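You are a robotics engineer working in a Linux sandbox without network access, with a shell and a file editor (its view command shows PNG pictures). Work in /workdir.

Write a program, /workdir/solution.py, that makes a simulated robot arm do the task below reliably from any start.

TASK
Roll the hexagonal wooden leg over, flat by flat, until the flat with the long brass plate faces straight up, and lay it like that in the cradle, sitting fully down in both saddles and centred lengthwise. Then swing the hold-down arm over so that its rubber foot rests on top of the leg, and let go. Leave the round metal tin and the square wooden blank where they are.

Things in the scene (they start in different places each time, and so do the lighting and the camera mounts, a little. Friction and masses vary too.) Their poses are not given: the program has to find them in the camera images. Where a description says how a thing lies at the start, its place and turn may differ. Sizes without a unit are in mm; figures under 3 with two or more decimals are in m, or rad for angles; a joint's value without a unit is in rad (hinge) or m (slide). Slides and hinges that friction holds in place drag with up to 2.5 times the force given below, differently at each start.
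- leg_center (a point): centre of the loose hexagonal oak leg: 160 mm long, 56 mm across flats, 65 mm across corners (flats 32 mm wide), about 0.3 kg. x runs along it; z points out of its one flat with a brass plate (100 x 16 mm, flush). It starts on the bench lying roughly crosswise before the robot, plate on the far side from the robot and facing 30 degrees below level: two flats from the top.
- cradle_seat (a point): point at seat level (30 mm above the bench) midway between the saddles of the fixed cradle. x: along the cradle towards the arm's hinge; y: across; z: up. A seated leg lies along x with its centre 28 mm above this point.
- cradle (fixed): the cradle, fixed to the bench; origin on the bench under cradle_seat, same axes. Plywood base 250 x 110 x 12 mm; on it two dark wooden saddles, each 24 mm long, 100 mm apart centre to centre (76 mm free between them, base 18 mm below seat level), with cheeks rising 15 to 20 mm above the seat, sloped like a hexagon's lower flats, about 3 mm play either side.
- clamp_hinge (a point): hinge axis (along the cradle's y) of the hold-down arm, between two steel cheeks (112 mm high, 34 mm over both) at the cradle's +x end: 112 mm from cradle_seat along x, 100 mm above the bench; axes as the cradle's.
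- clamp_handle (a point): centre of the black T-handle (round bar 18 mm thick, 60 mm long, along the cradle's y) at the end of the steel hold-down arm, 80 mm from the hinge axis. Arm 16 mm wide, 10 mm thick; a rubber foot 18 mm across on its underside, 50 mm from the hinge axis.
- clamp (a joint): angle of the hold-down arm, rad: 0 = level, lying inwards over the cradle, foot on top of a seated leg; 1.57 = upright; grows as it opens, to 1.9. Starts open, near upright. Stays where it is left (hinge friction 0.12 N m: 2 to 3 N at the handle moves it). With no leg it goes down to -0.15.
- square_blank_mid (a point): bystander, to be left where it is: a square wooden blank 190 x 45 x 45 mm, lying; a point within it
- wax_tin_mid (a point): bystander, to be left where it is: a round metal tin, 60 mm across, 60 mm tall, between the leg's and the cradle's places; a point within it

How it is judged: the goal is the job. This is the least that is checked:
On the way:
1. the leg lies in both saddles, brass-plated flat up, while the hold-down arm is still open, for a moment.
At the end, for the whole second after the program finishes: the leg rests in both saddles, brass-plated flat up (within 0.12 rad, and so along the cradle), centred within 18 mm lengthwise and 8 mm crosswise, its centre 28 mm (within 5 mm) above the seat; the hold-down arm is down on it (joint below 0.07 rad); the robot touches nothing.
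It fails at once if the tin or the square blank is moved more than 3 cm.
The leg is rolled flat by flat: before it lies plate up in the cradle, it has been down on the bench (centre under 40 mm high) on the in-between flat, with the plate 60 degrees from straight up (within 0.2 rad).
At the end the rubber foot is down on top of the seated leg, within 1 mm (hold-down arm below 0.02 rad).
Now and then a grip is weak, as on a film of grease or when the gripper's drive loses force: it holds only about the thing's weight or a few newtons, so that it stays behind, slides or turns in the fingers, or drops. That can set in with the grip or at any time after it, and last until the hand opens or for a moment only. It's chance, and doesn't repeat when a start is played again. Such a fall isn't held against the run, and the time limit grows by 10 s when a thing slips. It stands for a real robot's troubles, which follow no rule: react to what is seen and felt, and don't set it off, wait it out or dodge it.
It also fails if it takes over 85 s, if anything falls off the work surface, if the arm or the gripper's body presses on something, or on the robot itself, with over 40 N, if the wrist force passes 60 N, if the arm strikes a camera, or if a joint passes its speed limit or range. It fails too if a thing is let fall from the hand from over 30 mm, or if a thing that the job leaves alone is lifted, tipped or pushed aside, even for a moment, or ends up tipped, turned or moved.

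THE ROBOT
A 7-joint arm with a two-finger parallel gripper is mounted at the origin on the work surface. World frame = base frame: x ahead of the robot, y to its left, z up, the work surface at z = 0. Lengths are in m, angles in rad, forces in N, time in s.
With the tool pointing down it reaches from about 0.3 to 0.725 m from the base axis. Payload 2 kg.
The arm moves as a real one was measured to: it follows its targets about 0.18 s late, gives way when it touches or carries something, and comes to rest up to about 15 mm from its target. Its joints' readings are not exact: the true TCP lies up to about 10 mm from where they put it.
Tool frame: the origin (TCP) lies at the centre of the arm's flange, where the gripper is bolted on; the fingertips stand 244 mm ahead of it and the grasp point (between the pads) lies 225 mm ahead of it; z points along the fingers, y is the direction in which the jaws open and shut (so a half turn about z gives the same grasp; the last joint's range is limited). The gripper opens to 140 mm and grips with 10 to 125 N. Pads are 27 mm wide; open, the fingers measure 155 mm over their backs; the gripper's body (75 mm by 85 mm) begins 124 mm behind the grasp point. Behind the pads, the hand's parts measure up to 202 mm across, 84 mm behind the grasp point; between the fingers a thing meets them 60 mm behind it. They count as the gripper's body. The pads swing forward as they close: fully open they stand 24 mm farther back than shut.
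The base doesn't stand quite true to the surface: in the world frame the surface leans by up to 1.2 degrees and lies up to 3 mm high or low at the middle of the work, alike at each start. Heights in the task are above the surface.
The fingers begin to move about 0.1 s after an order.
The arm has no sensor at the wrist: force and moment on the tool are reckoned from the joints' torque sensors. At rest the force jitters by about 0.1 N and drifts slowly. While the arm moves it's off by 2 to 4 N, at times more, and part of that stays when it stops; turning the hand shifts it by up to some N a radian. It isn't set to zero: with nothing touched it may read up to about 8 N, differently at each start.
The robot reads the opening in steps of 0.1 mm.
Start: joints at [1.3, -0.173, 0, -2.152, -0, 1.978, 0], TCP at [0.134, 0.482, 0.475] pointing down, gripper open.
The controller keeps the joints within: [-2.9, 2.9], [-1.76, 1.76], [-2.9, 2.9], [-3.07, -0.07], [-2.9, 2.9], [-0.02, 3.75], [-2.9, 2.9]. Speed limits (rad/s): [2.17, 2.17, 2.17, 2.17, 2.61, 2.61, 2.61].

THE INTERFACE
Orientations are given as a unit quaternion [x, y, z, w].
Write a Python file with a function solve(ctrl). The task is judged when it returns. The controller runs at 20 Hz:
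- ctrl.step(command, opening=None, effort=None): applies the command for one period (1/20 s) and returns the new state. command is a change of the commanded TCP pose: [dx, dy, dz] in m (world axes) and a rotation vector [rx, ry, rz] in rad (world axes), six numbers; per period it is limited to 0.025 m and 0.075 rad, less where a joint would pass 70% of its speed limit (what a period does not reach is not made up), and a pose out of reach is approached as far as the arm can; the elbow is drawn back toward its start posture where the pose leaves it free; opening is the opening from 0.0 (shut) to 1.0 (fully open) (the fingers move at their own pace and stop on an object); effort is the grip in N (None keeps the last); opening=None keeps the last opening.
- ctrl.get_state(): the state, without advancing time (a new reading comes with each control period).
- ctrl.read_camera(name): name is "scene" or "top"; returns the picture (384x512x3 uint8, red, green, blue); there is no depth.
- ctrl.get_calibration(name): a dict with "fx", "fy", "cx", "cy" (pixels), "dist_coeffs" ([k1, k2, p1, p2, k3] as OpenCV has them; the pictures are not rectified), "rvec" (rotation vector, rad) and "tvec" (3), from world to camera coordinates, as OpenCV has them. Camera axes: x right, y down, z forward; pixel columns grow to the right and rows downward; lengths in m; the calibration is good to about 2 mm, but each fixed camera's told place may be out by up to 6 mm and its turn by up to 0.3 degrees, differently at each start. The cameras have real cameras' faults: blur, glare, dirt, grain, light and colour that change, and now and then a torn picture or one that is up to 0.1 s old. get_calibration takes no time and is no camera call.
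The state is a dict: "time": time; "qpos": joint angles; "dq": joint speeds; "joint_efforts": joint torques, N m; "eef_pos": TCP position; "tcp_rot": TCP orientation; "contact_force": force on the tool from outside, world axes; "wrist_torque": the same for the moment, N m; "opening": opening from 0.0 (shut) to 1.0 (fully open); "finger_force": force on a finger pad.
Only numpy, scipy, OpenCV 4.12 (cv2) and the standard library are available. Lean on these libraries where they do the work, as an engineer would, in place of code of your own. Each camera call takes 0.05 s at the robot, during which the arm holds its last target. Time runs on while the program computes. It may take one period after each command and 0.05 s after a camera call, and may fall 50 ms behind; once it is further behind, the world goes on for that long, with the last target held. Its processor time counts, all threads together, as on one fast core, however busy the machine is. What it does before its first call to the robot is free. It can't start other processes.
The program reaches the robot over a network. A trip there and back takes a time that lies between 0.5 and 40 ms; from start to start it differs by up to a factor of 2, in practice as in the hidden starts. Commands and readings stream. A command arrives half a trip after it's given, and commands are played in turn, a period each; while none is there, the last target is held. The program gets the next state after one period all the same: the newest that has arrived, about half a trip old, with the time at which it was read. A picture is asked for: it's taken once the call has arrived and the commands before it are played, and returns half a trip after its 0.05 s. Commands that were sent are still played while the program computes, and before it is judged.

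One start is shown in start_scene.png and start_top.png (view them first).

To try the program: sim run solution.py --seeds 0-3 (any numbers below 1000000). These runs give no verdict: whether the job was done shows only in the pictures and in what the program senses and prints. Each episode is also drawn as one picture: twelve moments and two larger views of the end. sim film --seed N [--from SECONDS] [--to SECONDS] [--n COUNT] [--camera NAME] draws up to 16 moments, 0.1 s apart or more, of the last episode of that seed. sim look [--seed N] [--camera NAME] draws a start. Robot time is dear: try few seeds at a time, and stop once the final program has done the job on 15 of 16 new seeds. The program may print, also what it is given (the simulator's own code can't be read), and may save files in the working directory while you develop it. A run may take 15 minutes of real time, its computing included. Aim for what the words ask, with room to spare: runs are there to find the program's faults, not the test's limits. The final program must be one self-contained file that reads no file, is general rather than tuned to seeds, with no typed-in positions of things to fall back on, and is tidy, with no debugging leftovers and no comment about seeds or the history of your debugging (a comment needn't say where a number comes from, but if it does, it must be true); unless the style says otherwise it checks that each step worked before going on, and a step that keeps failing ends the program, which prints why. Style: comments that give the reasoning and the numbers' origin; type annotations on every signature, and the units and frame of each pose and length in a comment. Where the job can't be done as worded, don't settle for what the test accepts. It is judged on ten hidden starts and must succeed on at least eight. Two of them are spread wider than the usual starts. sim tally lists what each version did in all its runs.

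View /workdir/start_scene.png

View /workdir/start_top.png

```bash
cd /workdir; ls -la; sim --help; sim run --help; sim look --help; sim film --help; nproc; python3 -c "import cv2,scipy,numpy;print(cv2.__version__,scipy.__version__,numpy.__version__)"; python3 -c "import matplotlib"
```

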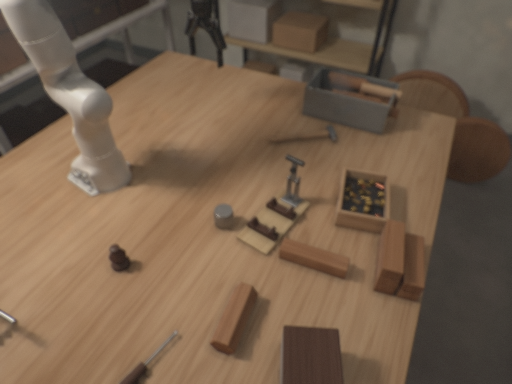

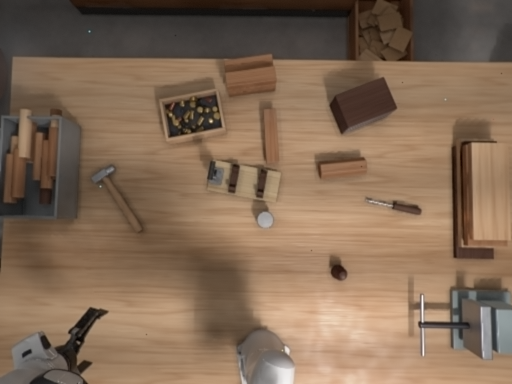

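```text
total 432
drwxr-xr-x  3 agent agent   4096 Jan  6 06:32 .
drwxr-xr-x 23 root  root    4096 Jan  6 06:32 ..
drwxr-xr-x  2 agent agent   4096 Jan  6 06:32 pics
-rw-r--r--  1 agent agent 231366 Jan  1  1970 start_scene.png
-rw-r--r--  1 agent agent 196130 Jan  1  1970 start_top.png
usage: sim [-h] {run,look,film,tally} ...

positional arguments:
  {run,look,film,tally}

options:
  -h, --help            show this help message and exit
usage: sim run [-h] [--seeds SEEDS] [--film] program

positional arguments:
  program

options:
  -h, --help     show this help message and exit
  --seeds SEEDS
  --film
usage: sim look [-h] [--seed SEED] [--camera CAMERA]

options:
  -h, --help       show this help message and exit
  --seed SEED
  --camera CAMERA
usage: sim film [-h] [--seed SEED] [--from START] [--to STOP] [--n N]
                [--camera CAMERA]

options:
  -h, --help       show this help message and exit
  --seed SEED
  --from START
  --to STOP
  --n N
  --camera CAMERA
4
4.12.0 1.16.1 2.3.5
Traceback (most recent call last):
  File "<string>", line 1, in <module>
    import matplotlib
ModuleNotFoundError: No module named 'matplotlib'
```

```bash
cd /workdir; for s in 0 1 2 3; do sim look --seed $s; done; sim look --seed 0 --camera top; ls -la pics; sim tally
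```

```text
picture: /workdir/pics/look_1.png
picture: /workdir/pics/look_2.png
picture: /workdir/pics/look_3.png
picture: /workdir/pics/look_4.png
picture: /workdir/pics/look_5.png
total 1212
drwxr-xr-x 2 agent agent   4096 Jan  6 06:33 .
drwxr-xr-x 3 agent agent   4096 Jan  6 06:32 ..
-rw-r--r-- 1 agent agent 340110 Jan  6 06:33 look_1.png
-rw-r--r-- 1 agent agent 231630 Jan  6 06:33 look_2.png
-rw-r--r-- 1 agent agent 230394 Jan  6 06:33 look_3.png
-rw-r--r-- 1 agent agent 229008 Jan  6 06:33 look_4.png
-rw-r--r-- 1 agent agent 190832 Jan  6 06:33 look_5.png
no runs yet
```

View /workdir/pics/look_1.png

View /workdir/pics/look_2.png

View /workdir/pics/look_5.png

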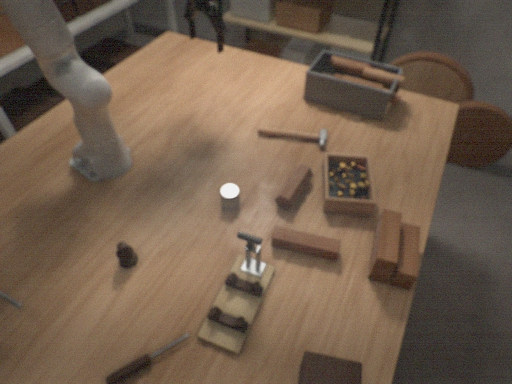

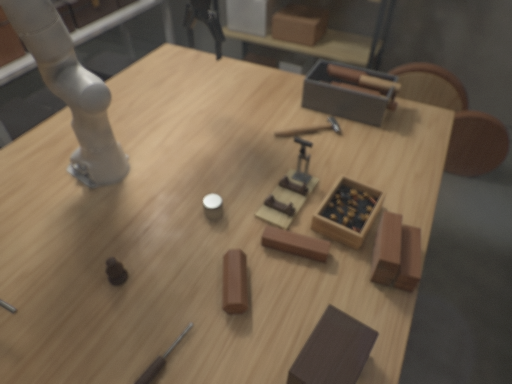

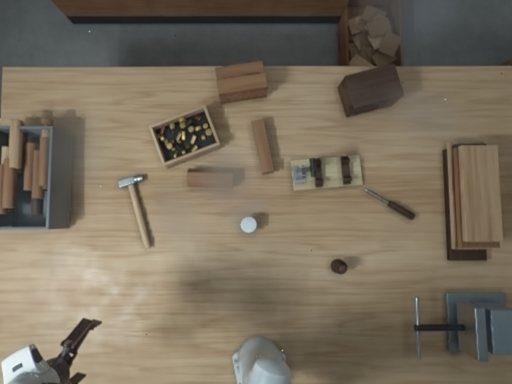

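```bash
cd /workdir; mkdir -p data dev; cat > dev/cap.py <<'E'
import numpy as np, pickle, os, glob
def solve(ctrl):
    d={'cal':{n:ctrl.get_calibration(n) for n in('top','scene')},'top':[],'scene':[]}
    for i in range(5):
        for n in('top','scene'): d[n].append(ctrl.read_camera(n))
    d['state']=ctrl.get_state()
    k=len(glob.glob('/workdir/data/cap_*.pkl'))
    import time
    pickle.dump(d,open('data/cap_%d.pkl'%int(time.time()*1000),'wb'))
    print(os.getcwd(),d['cal'],d['state'])
E
time sim run dev/cap.py --seeds 0-1; ls -la data pics
```

```text
seed 0: ran (1.84 s)
  peaks (forces smoothed over 0.04 s; joint_speed as a share of its limit): {'wrist_N': 0.08, 'joint_speed': 0.0}
  printed:
    /workdir {'top': {'fx': 351.8186666666667, 'fy': 351.8186666666667, 'cx': 255.5, 'cy': 191.5, 'dist_coeffs': array([-0.05,  0.06,  0.  ,  0.  ,  0.  ]), 'rvec': array([ 2.1857118 , -2.20066045,  0.09141976]), 'tvec': array([0.01521195, 0.58207204, 1.22623803])}, 'scene': {'fx': 370.9653333333333, 'fy': 371.09866666666665, 'cx': 257.036, 'cy': 191.57466666666667, 'dist_coeffs': array([ 8.700e-03, -5.664e-02, -3.500e-04,  8.000e-05,  3.764e-02]), 'rvec': array([ 2.35469234,  0.55419395, -0.22790607]), 'tvec': array([-0.51290129, -0.08587467,  1.31509183])}} {'time': 0.5417, 'qpos': array([ 1.29999222e+00, -1.74106137e-01, -1.15731570e-05, -2.15065769e+00,
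           -1.81985715e-06,  1.97811438e+00,  1.42456602e-05]), 'dq': array([ 0.00021068, -0.00011961, -0.00010382, -0.00087781,  0.00023382,
            0.00101908, -0.00142504]), 'joint_efforts': array([ 6.83997970e-01, -2.68671630e+01,  4.39955054e-01,  2.48986493e+01,
            1.06940902e+00,  2.34202566e+00,  2.30946169e-02]), 'eef_pos': array([0.13377631, 0.48183863, 0.47591727]), 'tcp_rot': array([ 7.96093453e-01,  6.05173202e-01,  6.21969029e-04, -4.73030483e-04]), 'contact_force': array([ 1.7889776 ,  1.73782274, -3.97193376]), 'wrist_torque': array([ 0.19707329, -0.48356362, -0.11524547]), 'finger_force': 0.0, 'opening': 1.0}
seed 1: ran (1.87 s)
  peaks (forces smoothed over 0.04 s; joint_speed as a share of its limit): {'wrist_N': 0.08, 'joint_speed': 0.0}
  printed:
    /workdir {'top': {'fx': 351.8186666666667, 'fy': 351.8186666666667, 'cx': 255.5, 'cy': 191.5, 'dist_coeffs': array([-0.05,  0.06,  0.  ,  0.  ,  0.  ]), 'rvec': array([ 2.16447689, -2.20761149,  0.09765934]), 'tvec': array([0.03748302, 0.57790201, 1.24286742])}, 'scene': {'fx': 370.9653333333333, 'fy': 371.09866666666665, 'cx': 257.036, 'cy': 191.57466666666667, 'dist_coeffs': array([ 8.700e-03, -5.664e-02, -3.500e-04,  8.000e-05,  3.764e-02]), 'rvec': array([ 2.31479928,  0.53777709, -0.22532634]), 'tvec': array([-0.5197227 , -0.0720263 ,  1.29930973])}} {'time': 0.5667, 'qpos': array([ 1.29997865e+00, -1.74091158e-01,  1.01996382e-05, -2.15069165e+00,
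            3.53472318e-06,  1.97811275e+00, -1.56417981e-06]), 'dq': array([ 0.00063134,  0.00058135,  0.00093114, -0.00040044,  0.00101553,
            0.00090489,  0.00078631]), 'joint_efforts': array([ 3.78653194e-01, -2.51226702e+01,  2.05755479e-01,  2.49817896e+01,
            6.51399578e-01,  3.13628551e+00,  5.20653446e-03]), 'eef_pos': array([0.13377054, 0.48183584, 0.47589355]), 'tcp_rot': array([ 7.96086942e-01,  6.05181799e-01,  6.01499388e-04, -4.58185847e-04]), 'contact_force': array([-0.19024833, -3.28679839, -1.03556334]), 'wrist_torque': array([-0.15214656,  0.05106703, -0.12457854]), 'finger_force': 0.0, 'opening': 1.0}
2 run
data:
total 11536
drwxr-xr-x 2 agent agent    4096 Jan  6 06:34 .
drwxr-xr-x 5 agent agent    4096 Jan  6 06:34 ..
-rw-r--r-- 1 agent agent 5900044 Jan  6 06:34 cap_1799217258794.pkl
-rw-r--r-- 1 agent agent 5900044 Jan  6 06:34 cap_1799217259662.pkl

pics:
total 1212
drwxr-xr-x 2 agent agent   4096 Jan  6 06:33 .
drwxr-xr-x 5 agent agent   4096 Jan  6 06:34 ..
-rw-r--r-- 1 agent agent 340110 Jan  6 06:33 look_1.png
-rw-r--r-- 1 agent agent 231630 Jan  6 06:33 look_2.png
-rw-r--r-- 1 agent agent 230394 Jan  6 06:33 look_3.png
-rw-r--r-- 1 agent agent 229008 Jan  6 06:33 look_4.png
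-rw-r--r-- 1 agent agent 190832 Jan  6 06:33 look_5.png

real	0m9.700s
user	0m0.021s
sys	0m0.018s
```

```bash
cd /workdir; sed -i '/print(os/d' dev/cap.py; sim run dev/cap.py --seeds 2-23 | grep -c ran; ls data | wc -l
cat > dev/common.py <<'E'
import pickle,glob,numpy as np,cv2
def load():
    return [pickle.load(open(f,'rb')) for f in sorted(glob.glob('/workdir/data/cap_*.pkl'))]
def K(c): return np.array([[c['fx'],0,c['cx']],[0,c['fy'],c['cy']],[0,0,1]])
def proj(c,P): return cv2.projectPoints(np.asarray(P,float).reshape(-1,3),c['rvec'],c['tvec'],K(c),c['dist_coeffs'])[0].reshape(-1,2)
def ortho(img,c,z=0.02,x=(0.25,0.9),y=(-0.45,0.45),res=0.0015):
    xs=np.arange(x[1],x[0],-res); ys=np.arange(y[1],y[0],-res)
    X,Y=np.meshgrid(xs,ys,indexing='ij')
    uv=proj(c,np.stack([X,Y,X*0+z],-1)).reshape(*X.shape,2).astype(np.float32)
    return cv2.remap(img,uv[...,0],uv[...,1],cv2.INTER_CUBIC)
def save(p,img): cv2.imwrite(p,np.ascontiguousarray(img[...,::-1]))
def grid(ims,n):
    ims=list(ims)
    while len(ims)%n: ims.append(ims[0]*0)
    return np.vstack([np.hstack(ims[i:i+n]) for i in range(0,len(ims),n)])
E
cat > dev/v1.py <<'E'
from common import *
D=load()
ims=[]
for i,d in enumerate(D):
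    im=np.median(d['top'],0).astype(np.uint8)
    o=ortho(im,d['cal']['top'],res=0.0018); cv2.putText(o,str(i),(5,20),0,0.7,(255,255,0),2); ims.append(o)
    for n in('top','scene'):
        c=d['cal'][n];R=cv2.Rodrigues(c['rvec'])[0]
        if i<4: print(n,-R.T@c['tvec'])
save('/workdir/pics/o1.png',grid(ims[:12],3));save('/workdir/pics/o2.png',grid(ims[12:],3))
E
cd dev; python3 v1.py
```

```text
22
24
top [0.49635503 0.02943266 1.26311693]
scene [ 0.89217634 -0.60962173  0.91230008]
top [0.47897807 0.04025723 1.28415517]
scene [ 0.89473521 -0.63149351  0.87416824]
top [0.49043918 0.05727447 1.28919101]
scene [ 0.91139682 -0.60363634  0.89787852]
top [0.50347485 0.04048785 1.2902225 ]
scene [ 0.91062905 -0.61906068  0.89934293]
```

View /workdir/pics/o1.png

View /workdir/pics/o2.png

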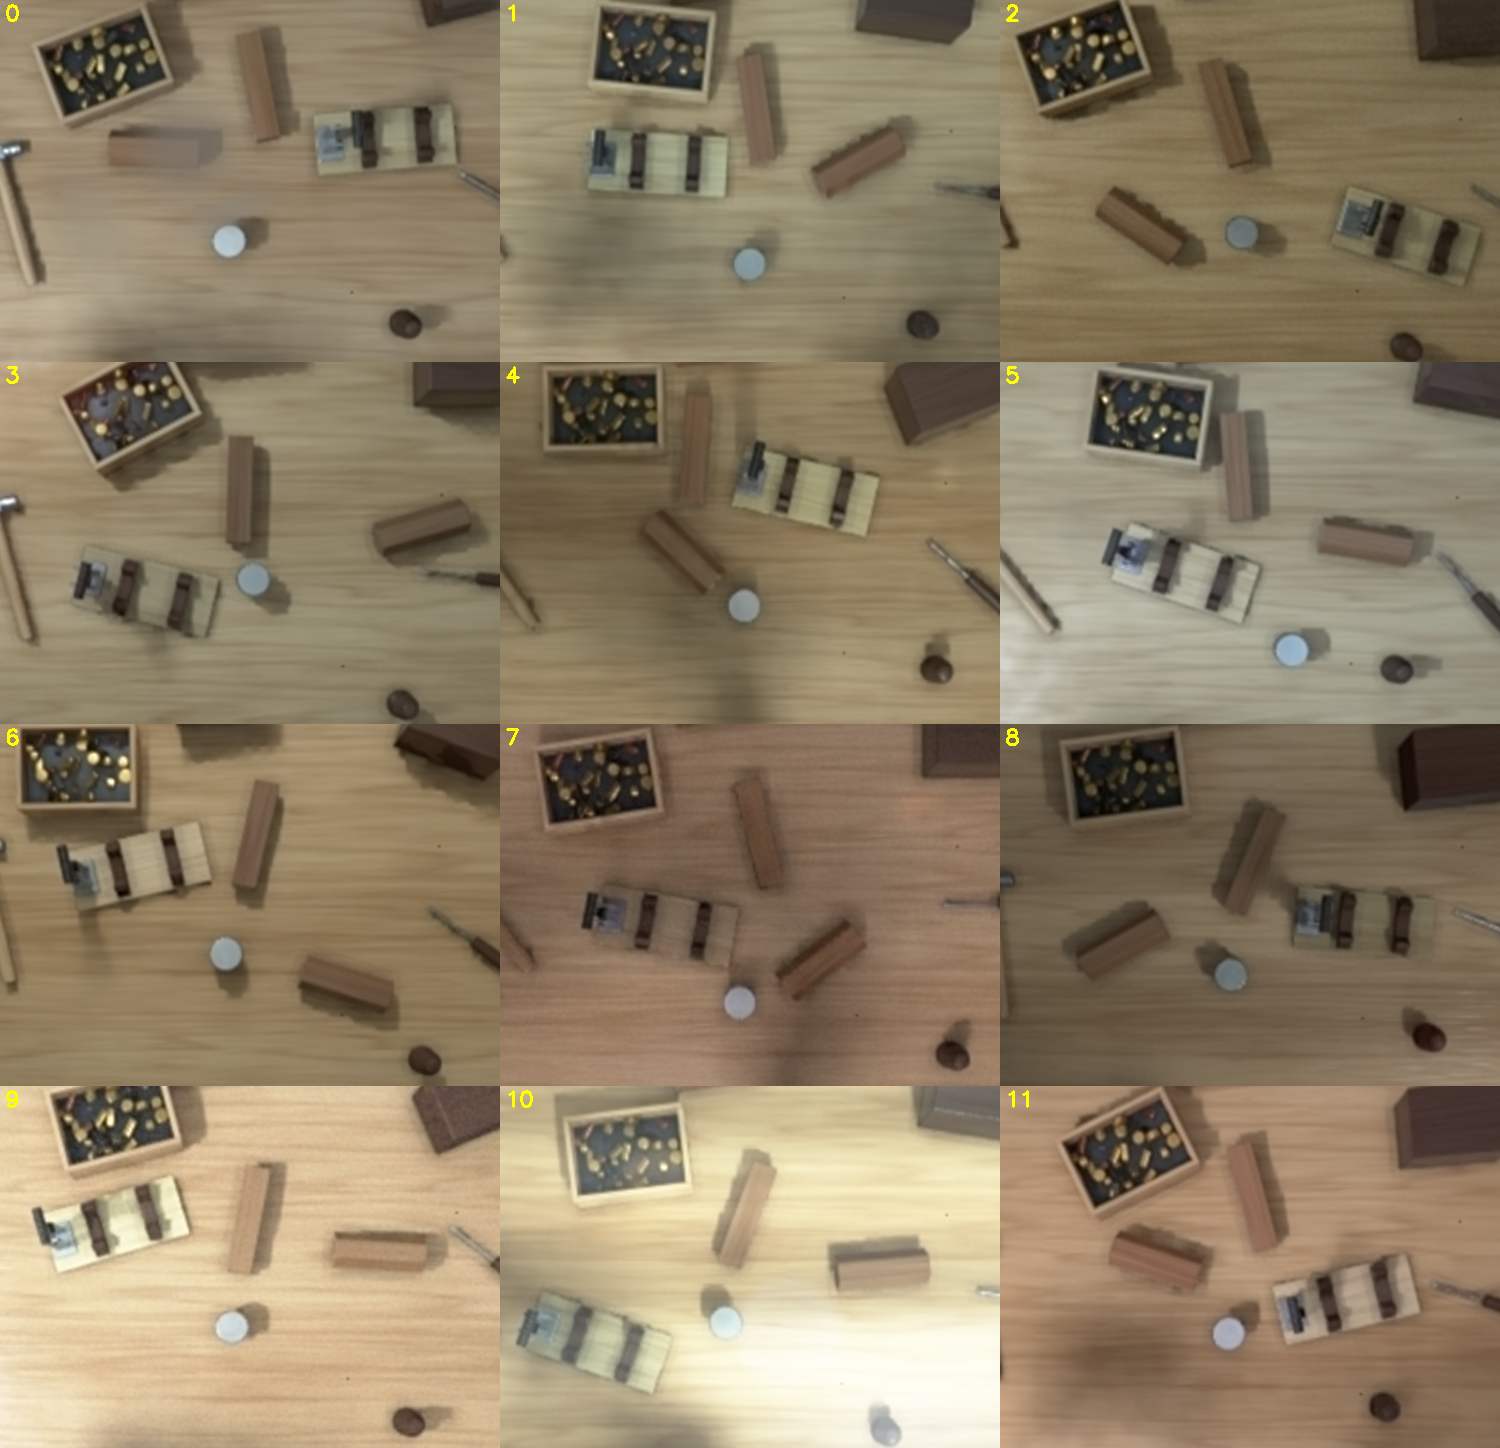

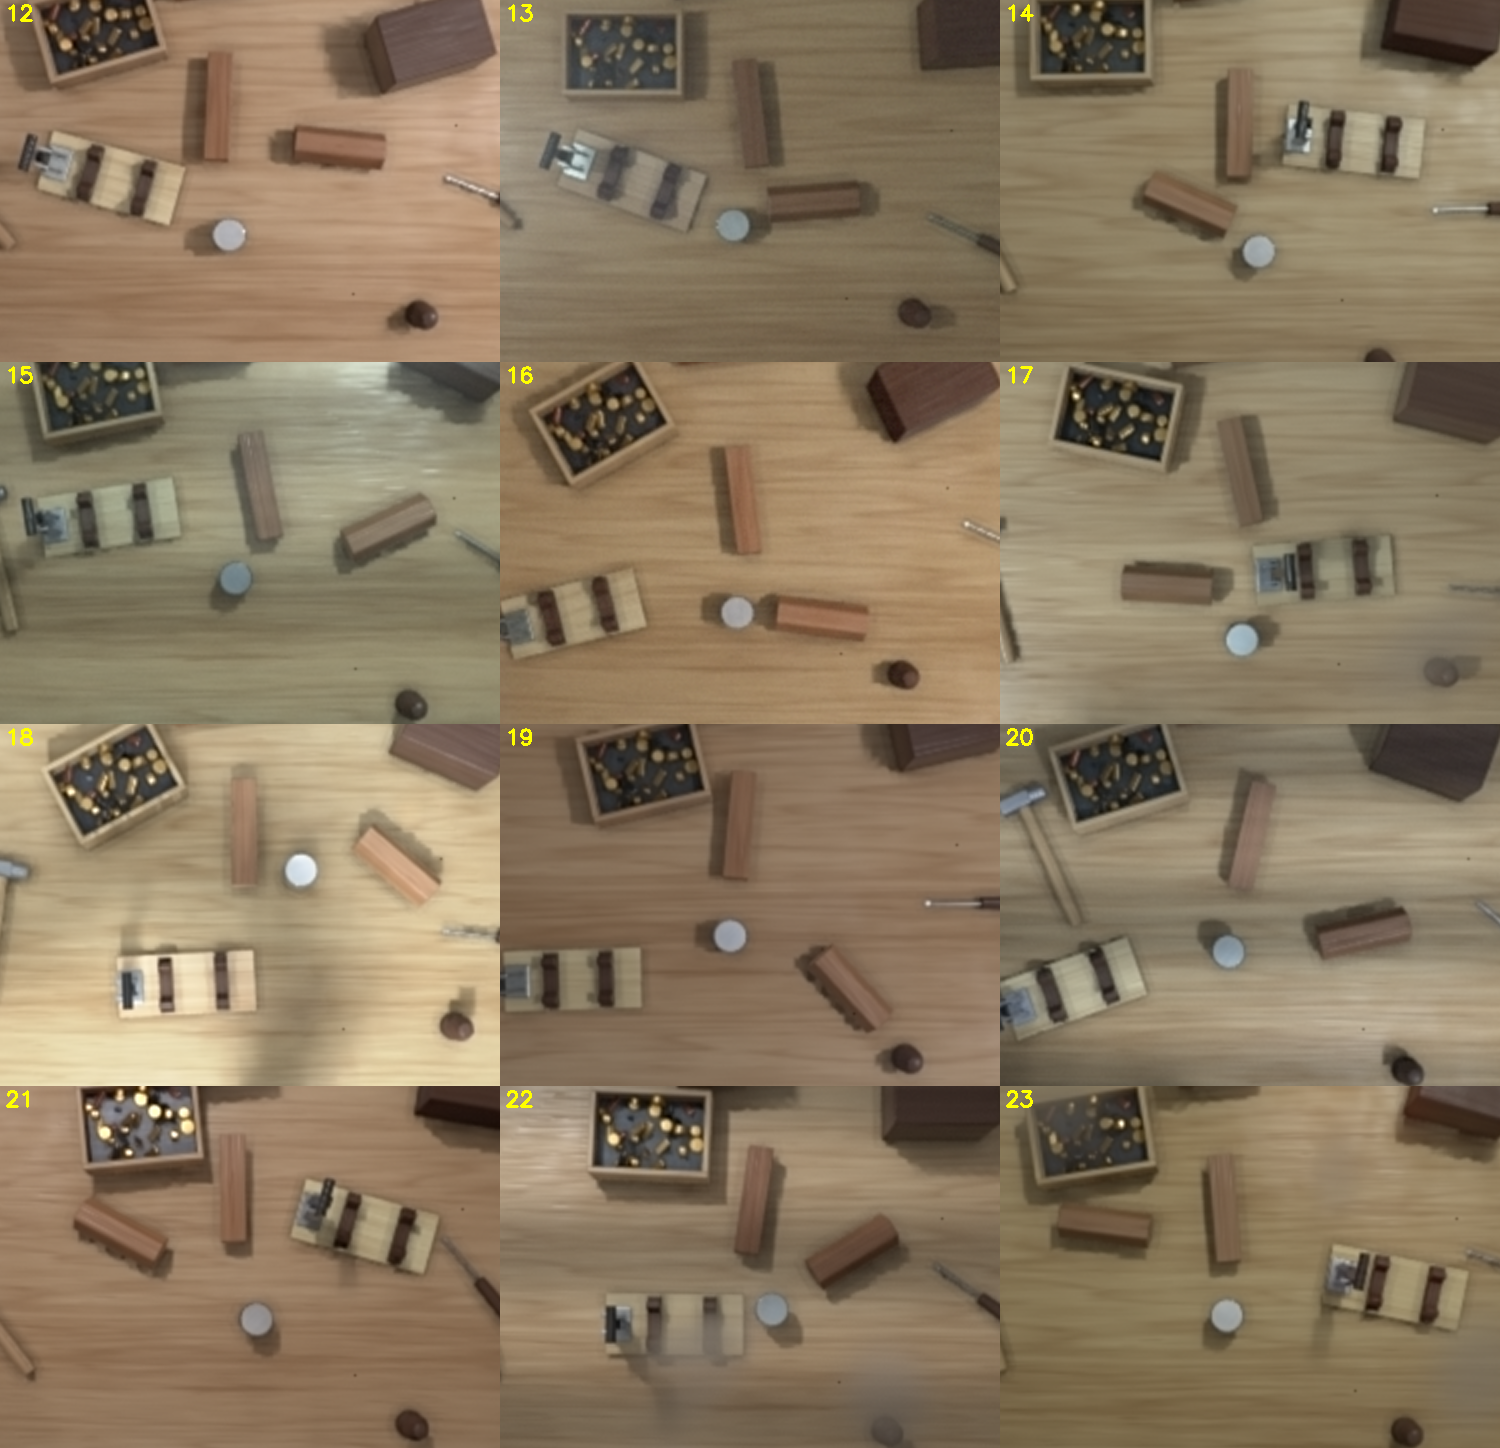

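```bash
cd /workdir/dev; cat > v2.py <<'E'
from common import *
D=load()
ims=[]
for i in [0,7,8,10,13,15,19,22]:
    d=D[i]
    row=[]
    for n in('top','scene'):
        im=np.mean(d[n],0).astype(np.float32)
        o=ortho(im,d['cal'][n],res=0.0025,z=0.03,y=(-.5,.5))
        L=np.log(np.clip(o,0,255)+8)
        a=L[...,0]-L[...,1]; b=L[...,1]-L[...,2]
        a-=np.median(a);b-=np.median(b)
        row+=[np.clip(o,0,255).astype(np.uint8),np.clip(np.stack([128+a*600,128+0*a,128+b*400],-1),0,255).astype(np.uint8)]
    ims.append(np.hstack(row))
save('/workdir/pics/o1.png',np.vstack(ims[:4]));save('/workdir/pics/o2.png',np.vstack(ims[4:]))
ims=[]
for i,d in enumerate(D):
    im=np.mean(d['scene'],0).astype(np.uint8)
    ims.append(cv2.resize(im[110:370,150:400],None,fx=1.3,fy=1.3,interpolation=cv2.INTER_CUBIC))
save('/workdir/pics/o3.png',grid(ims,6))
E
python3 v2.py
```

View /workdir/pics/o1.png

View /workdir/pics/o2.png

View /workdir/pics/o3.png

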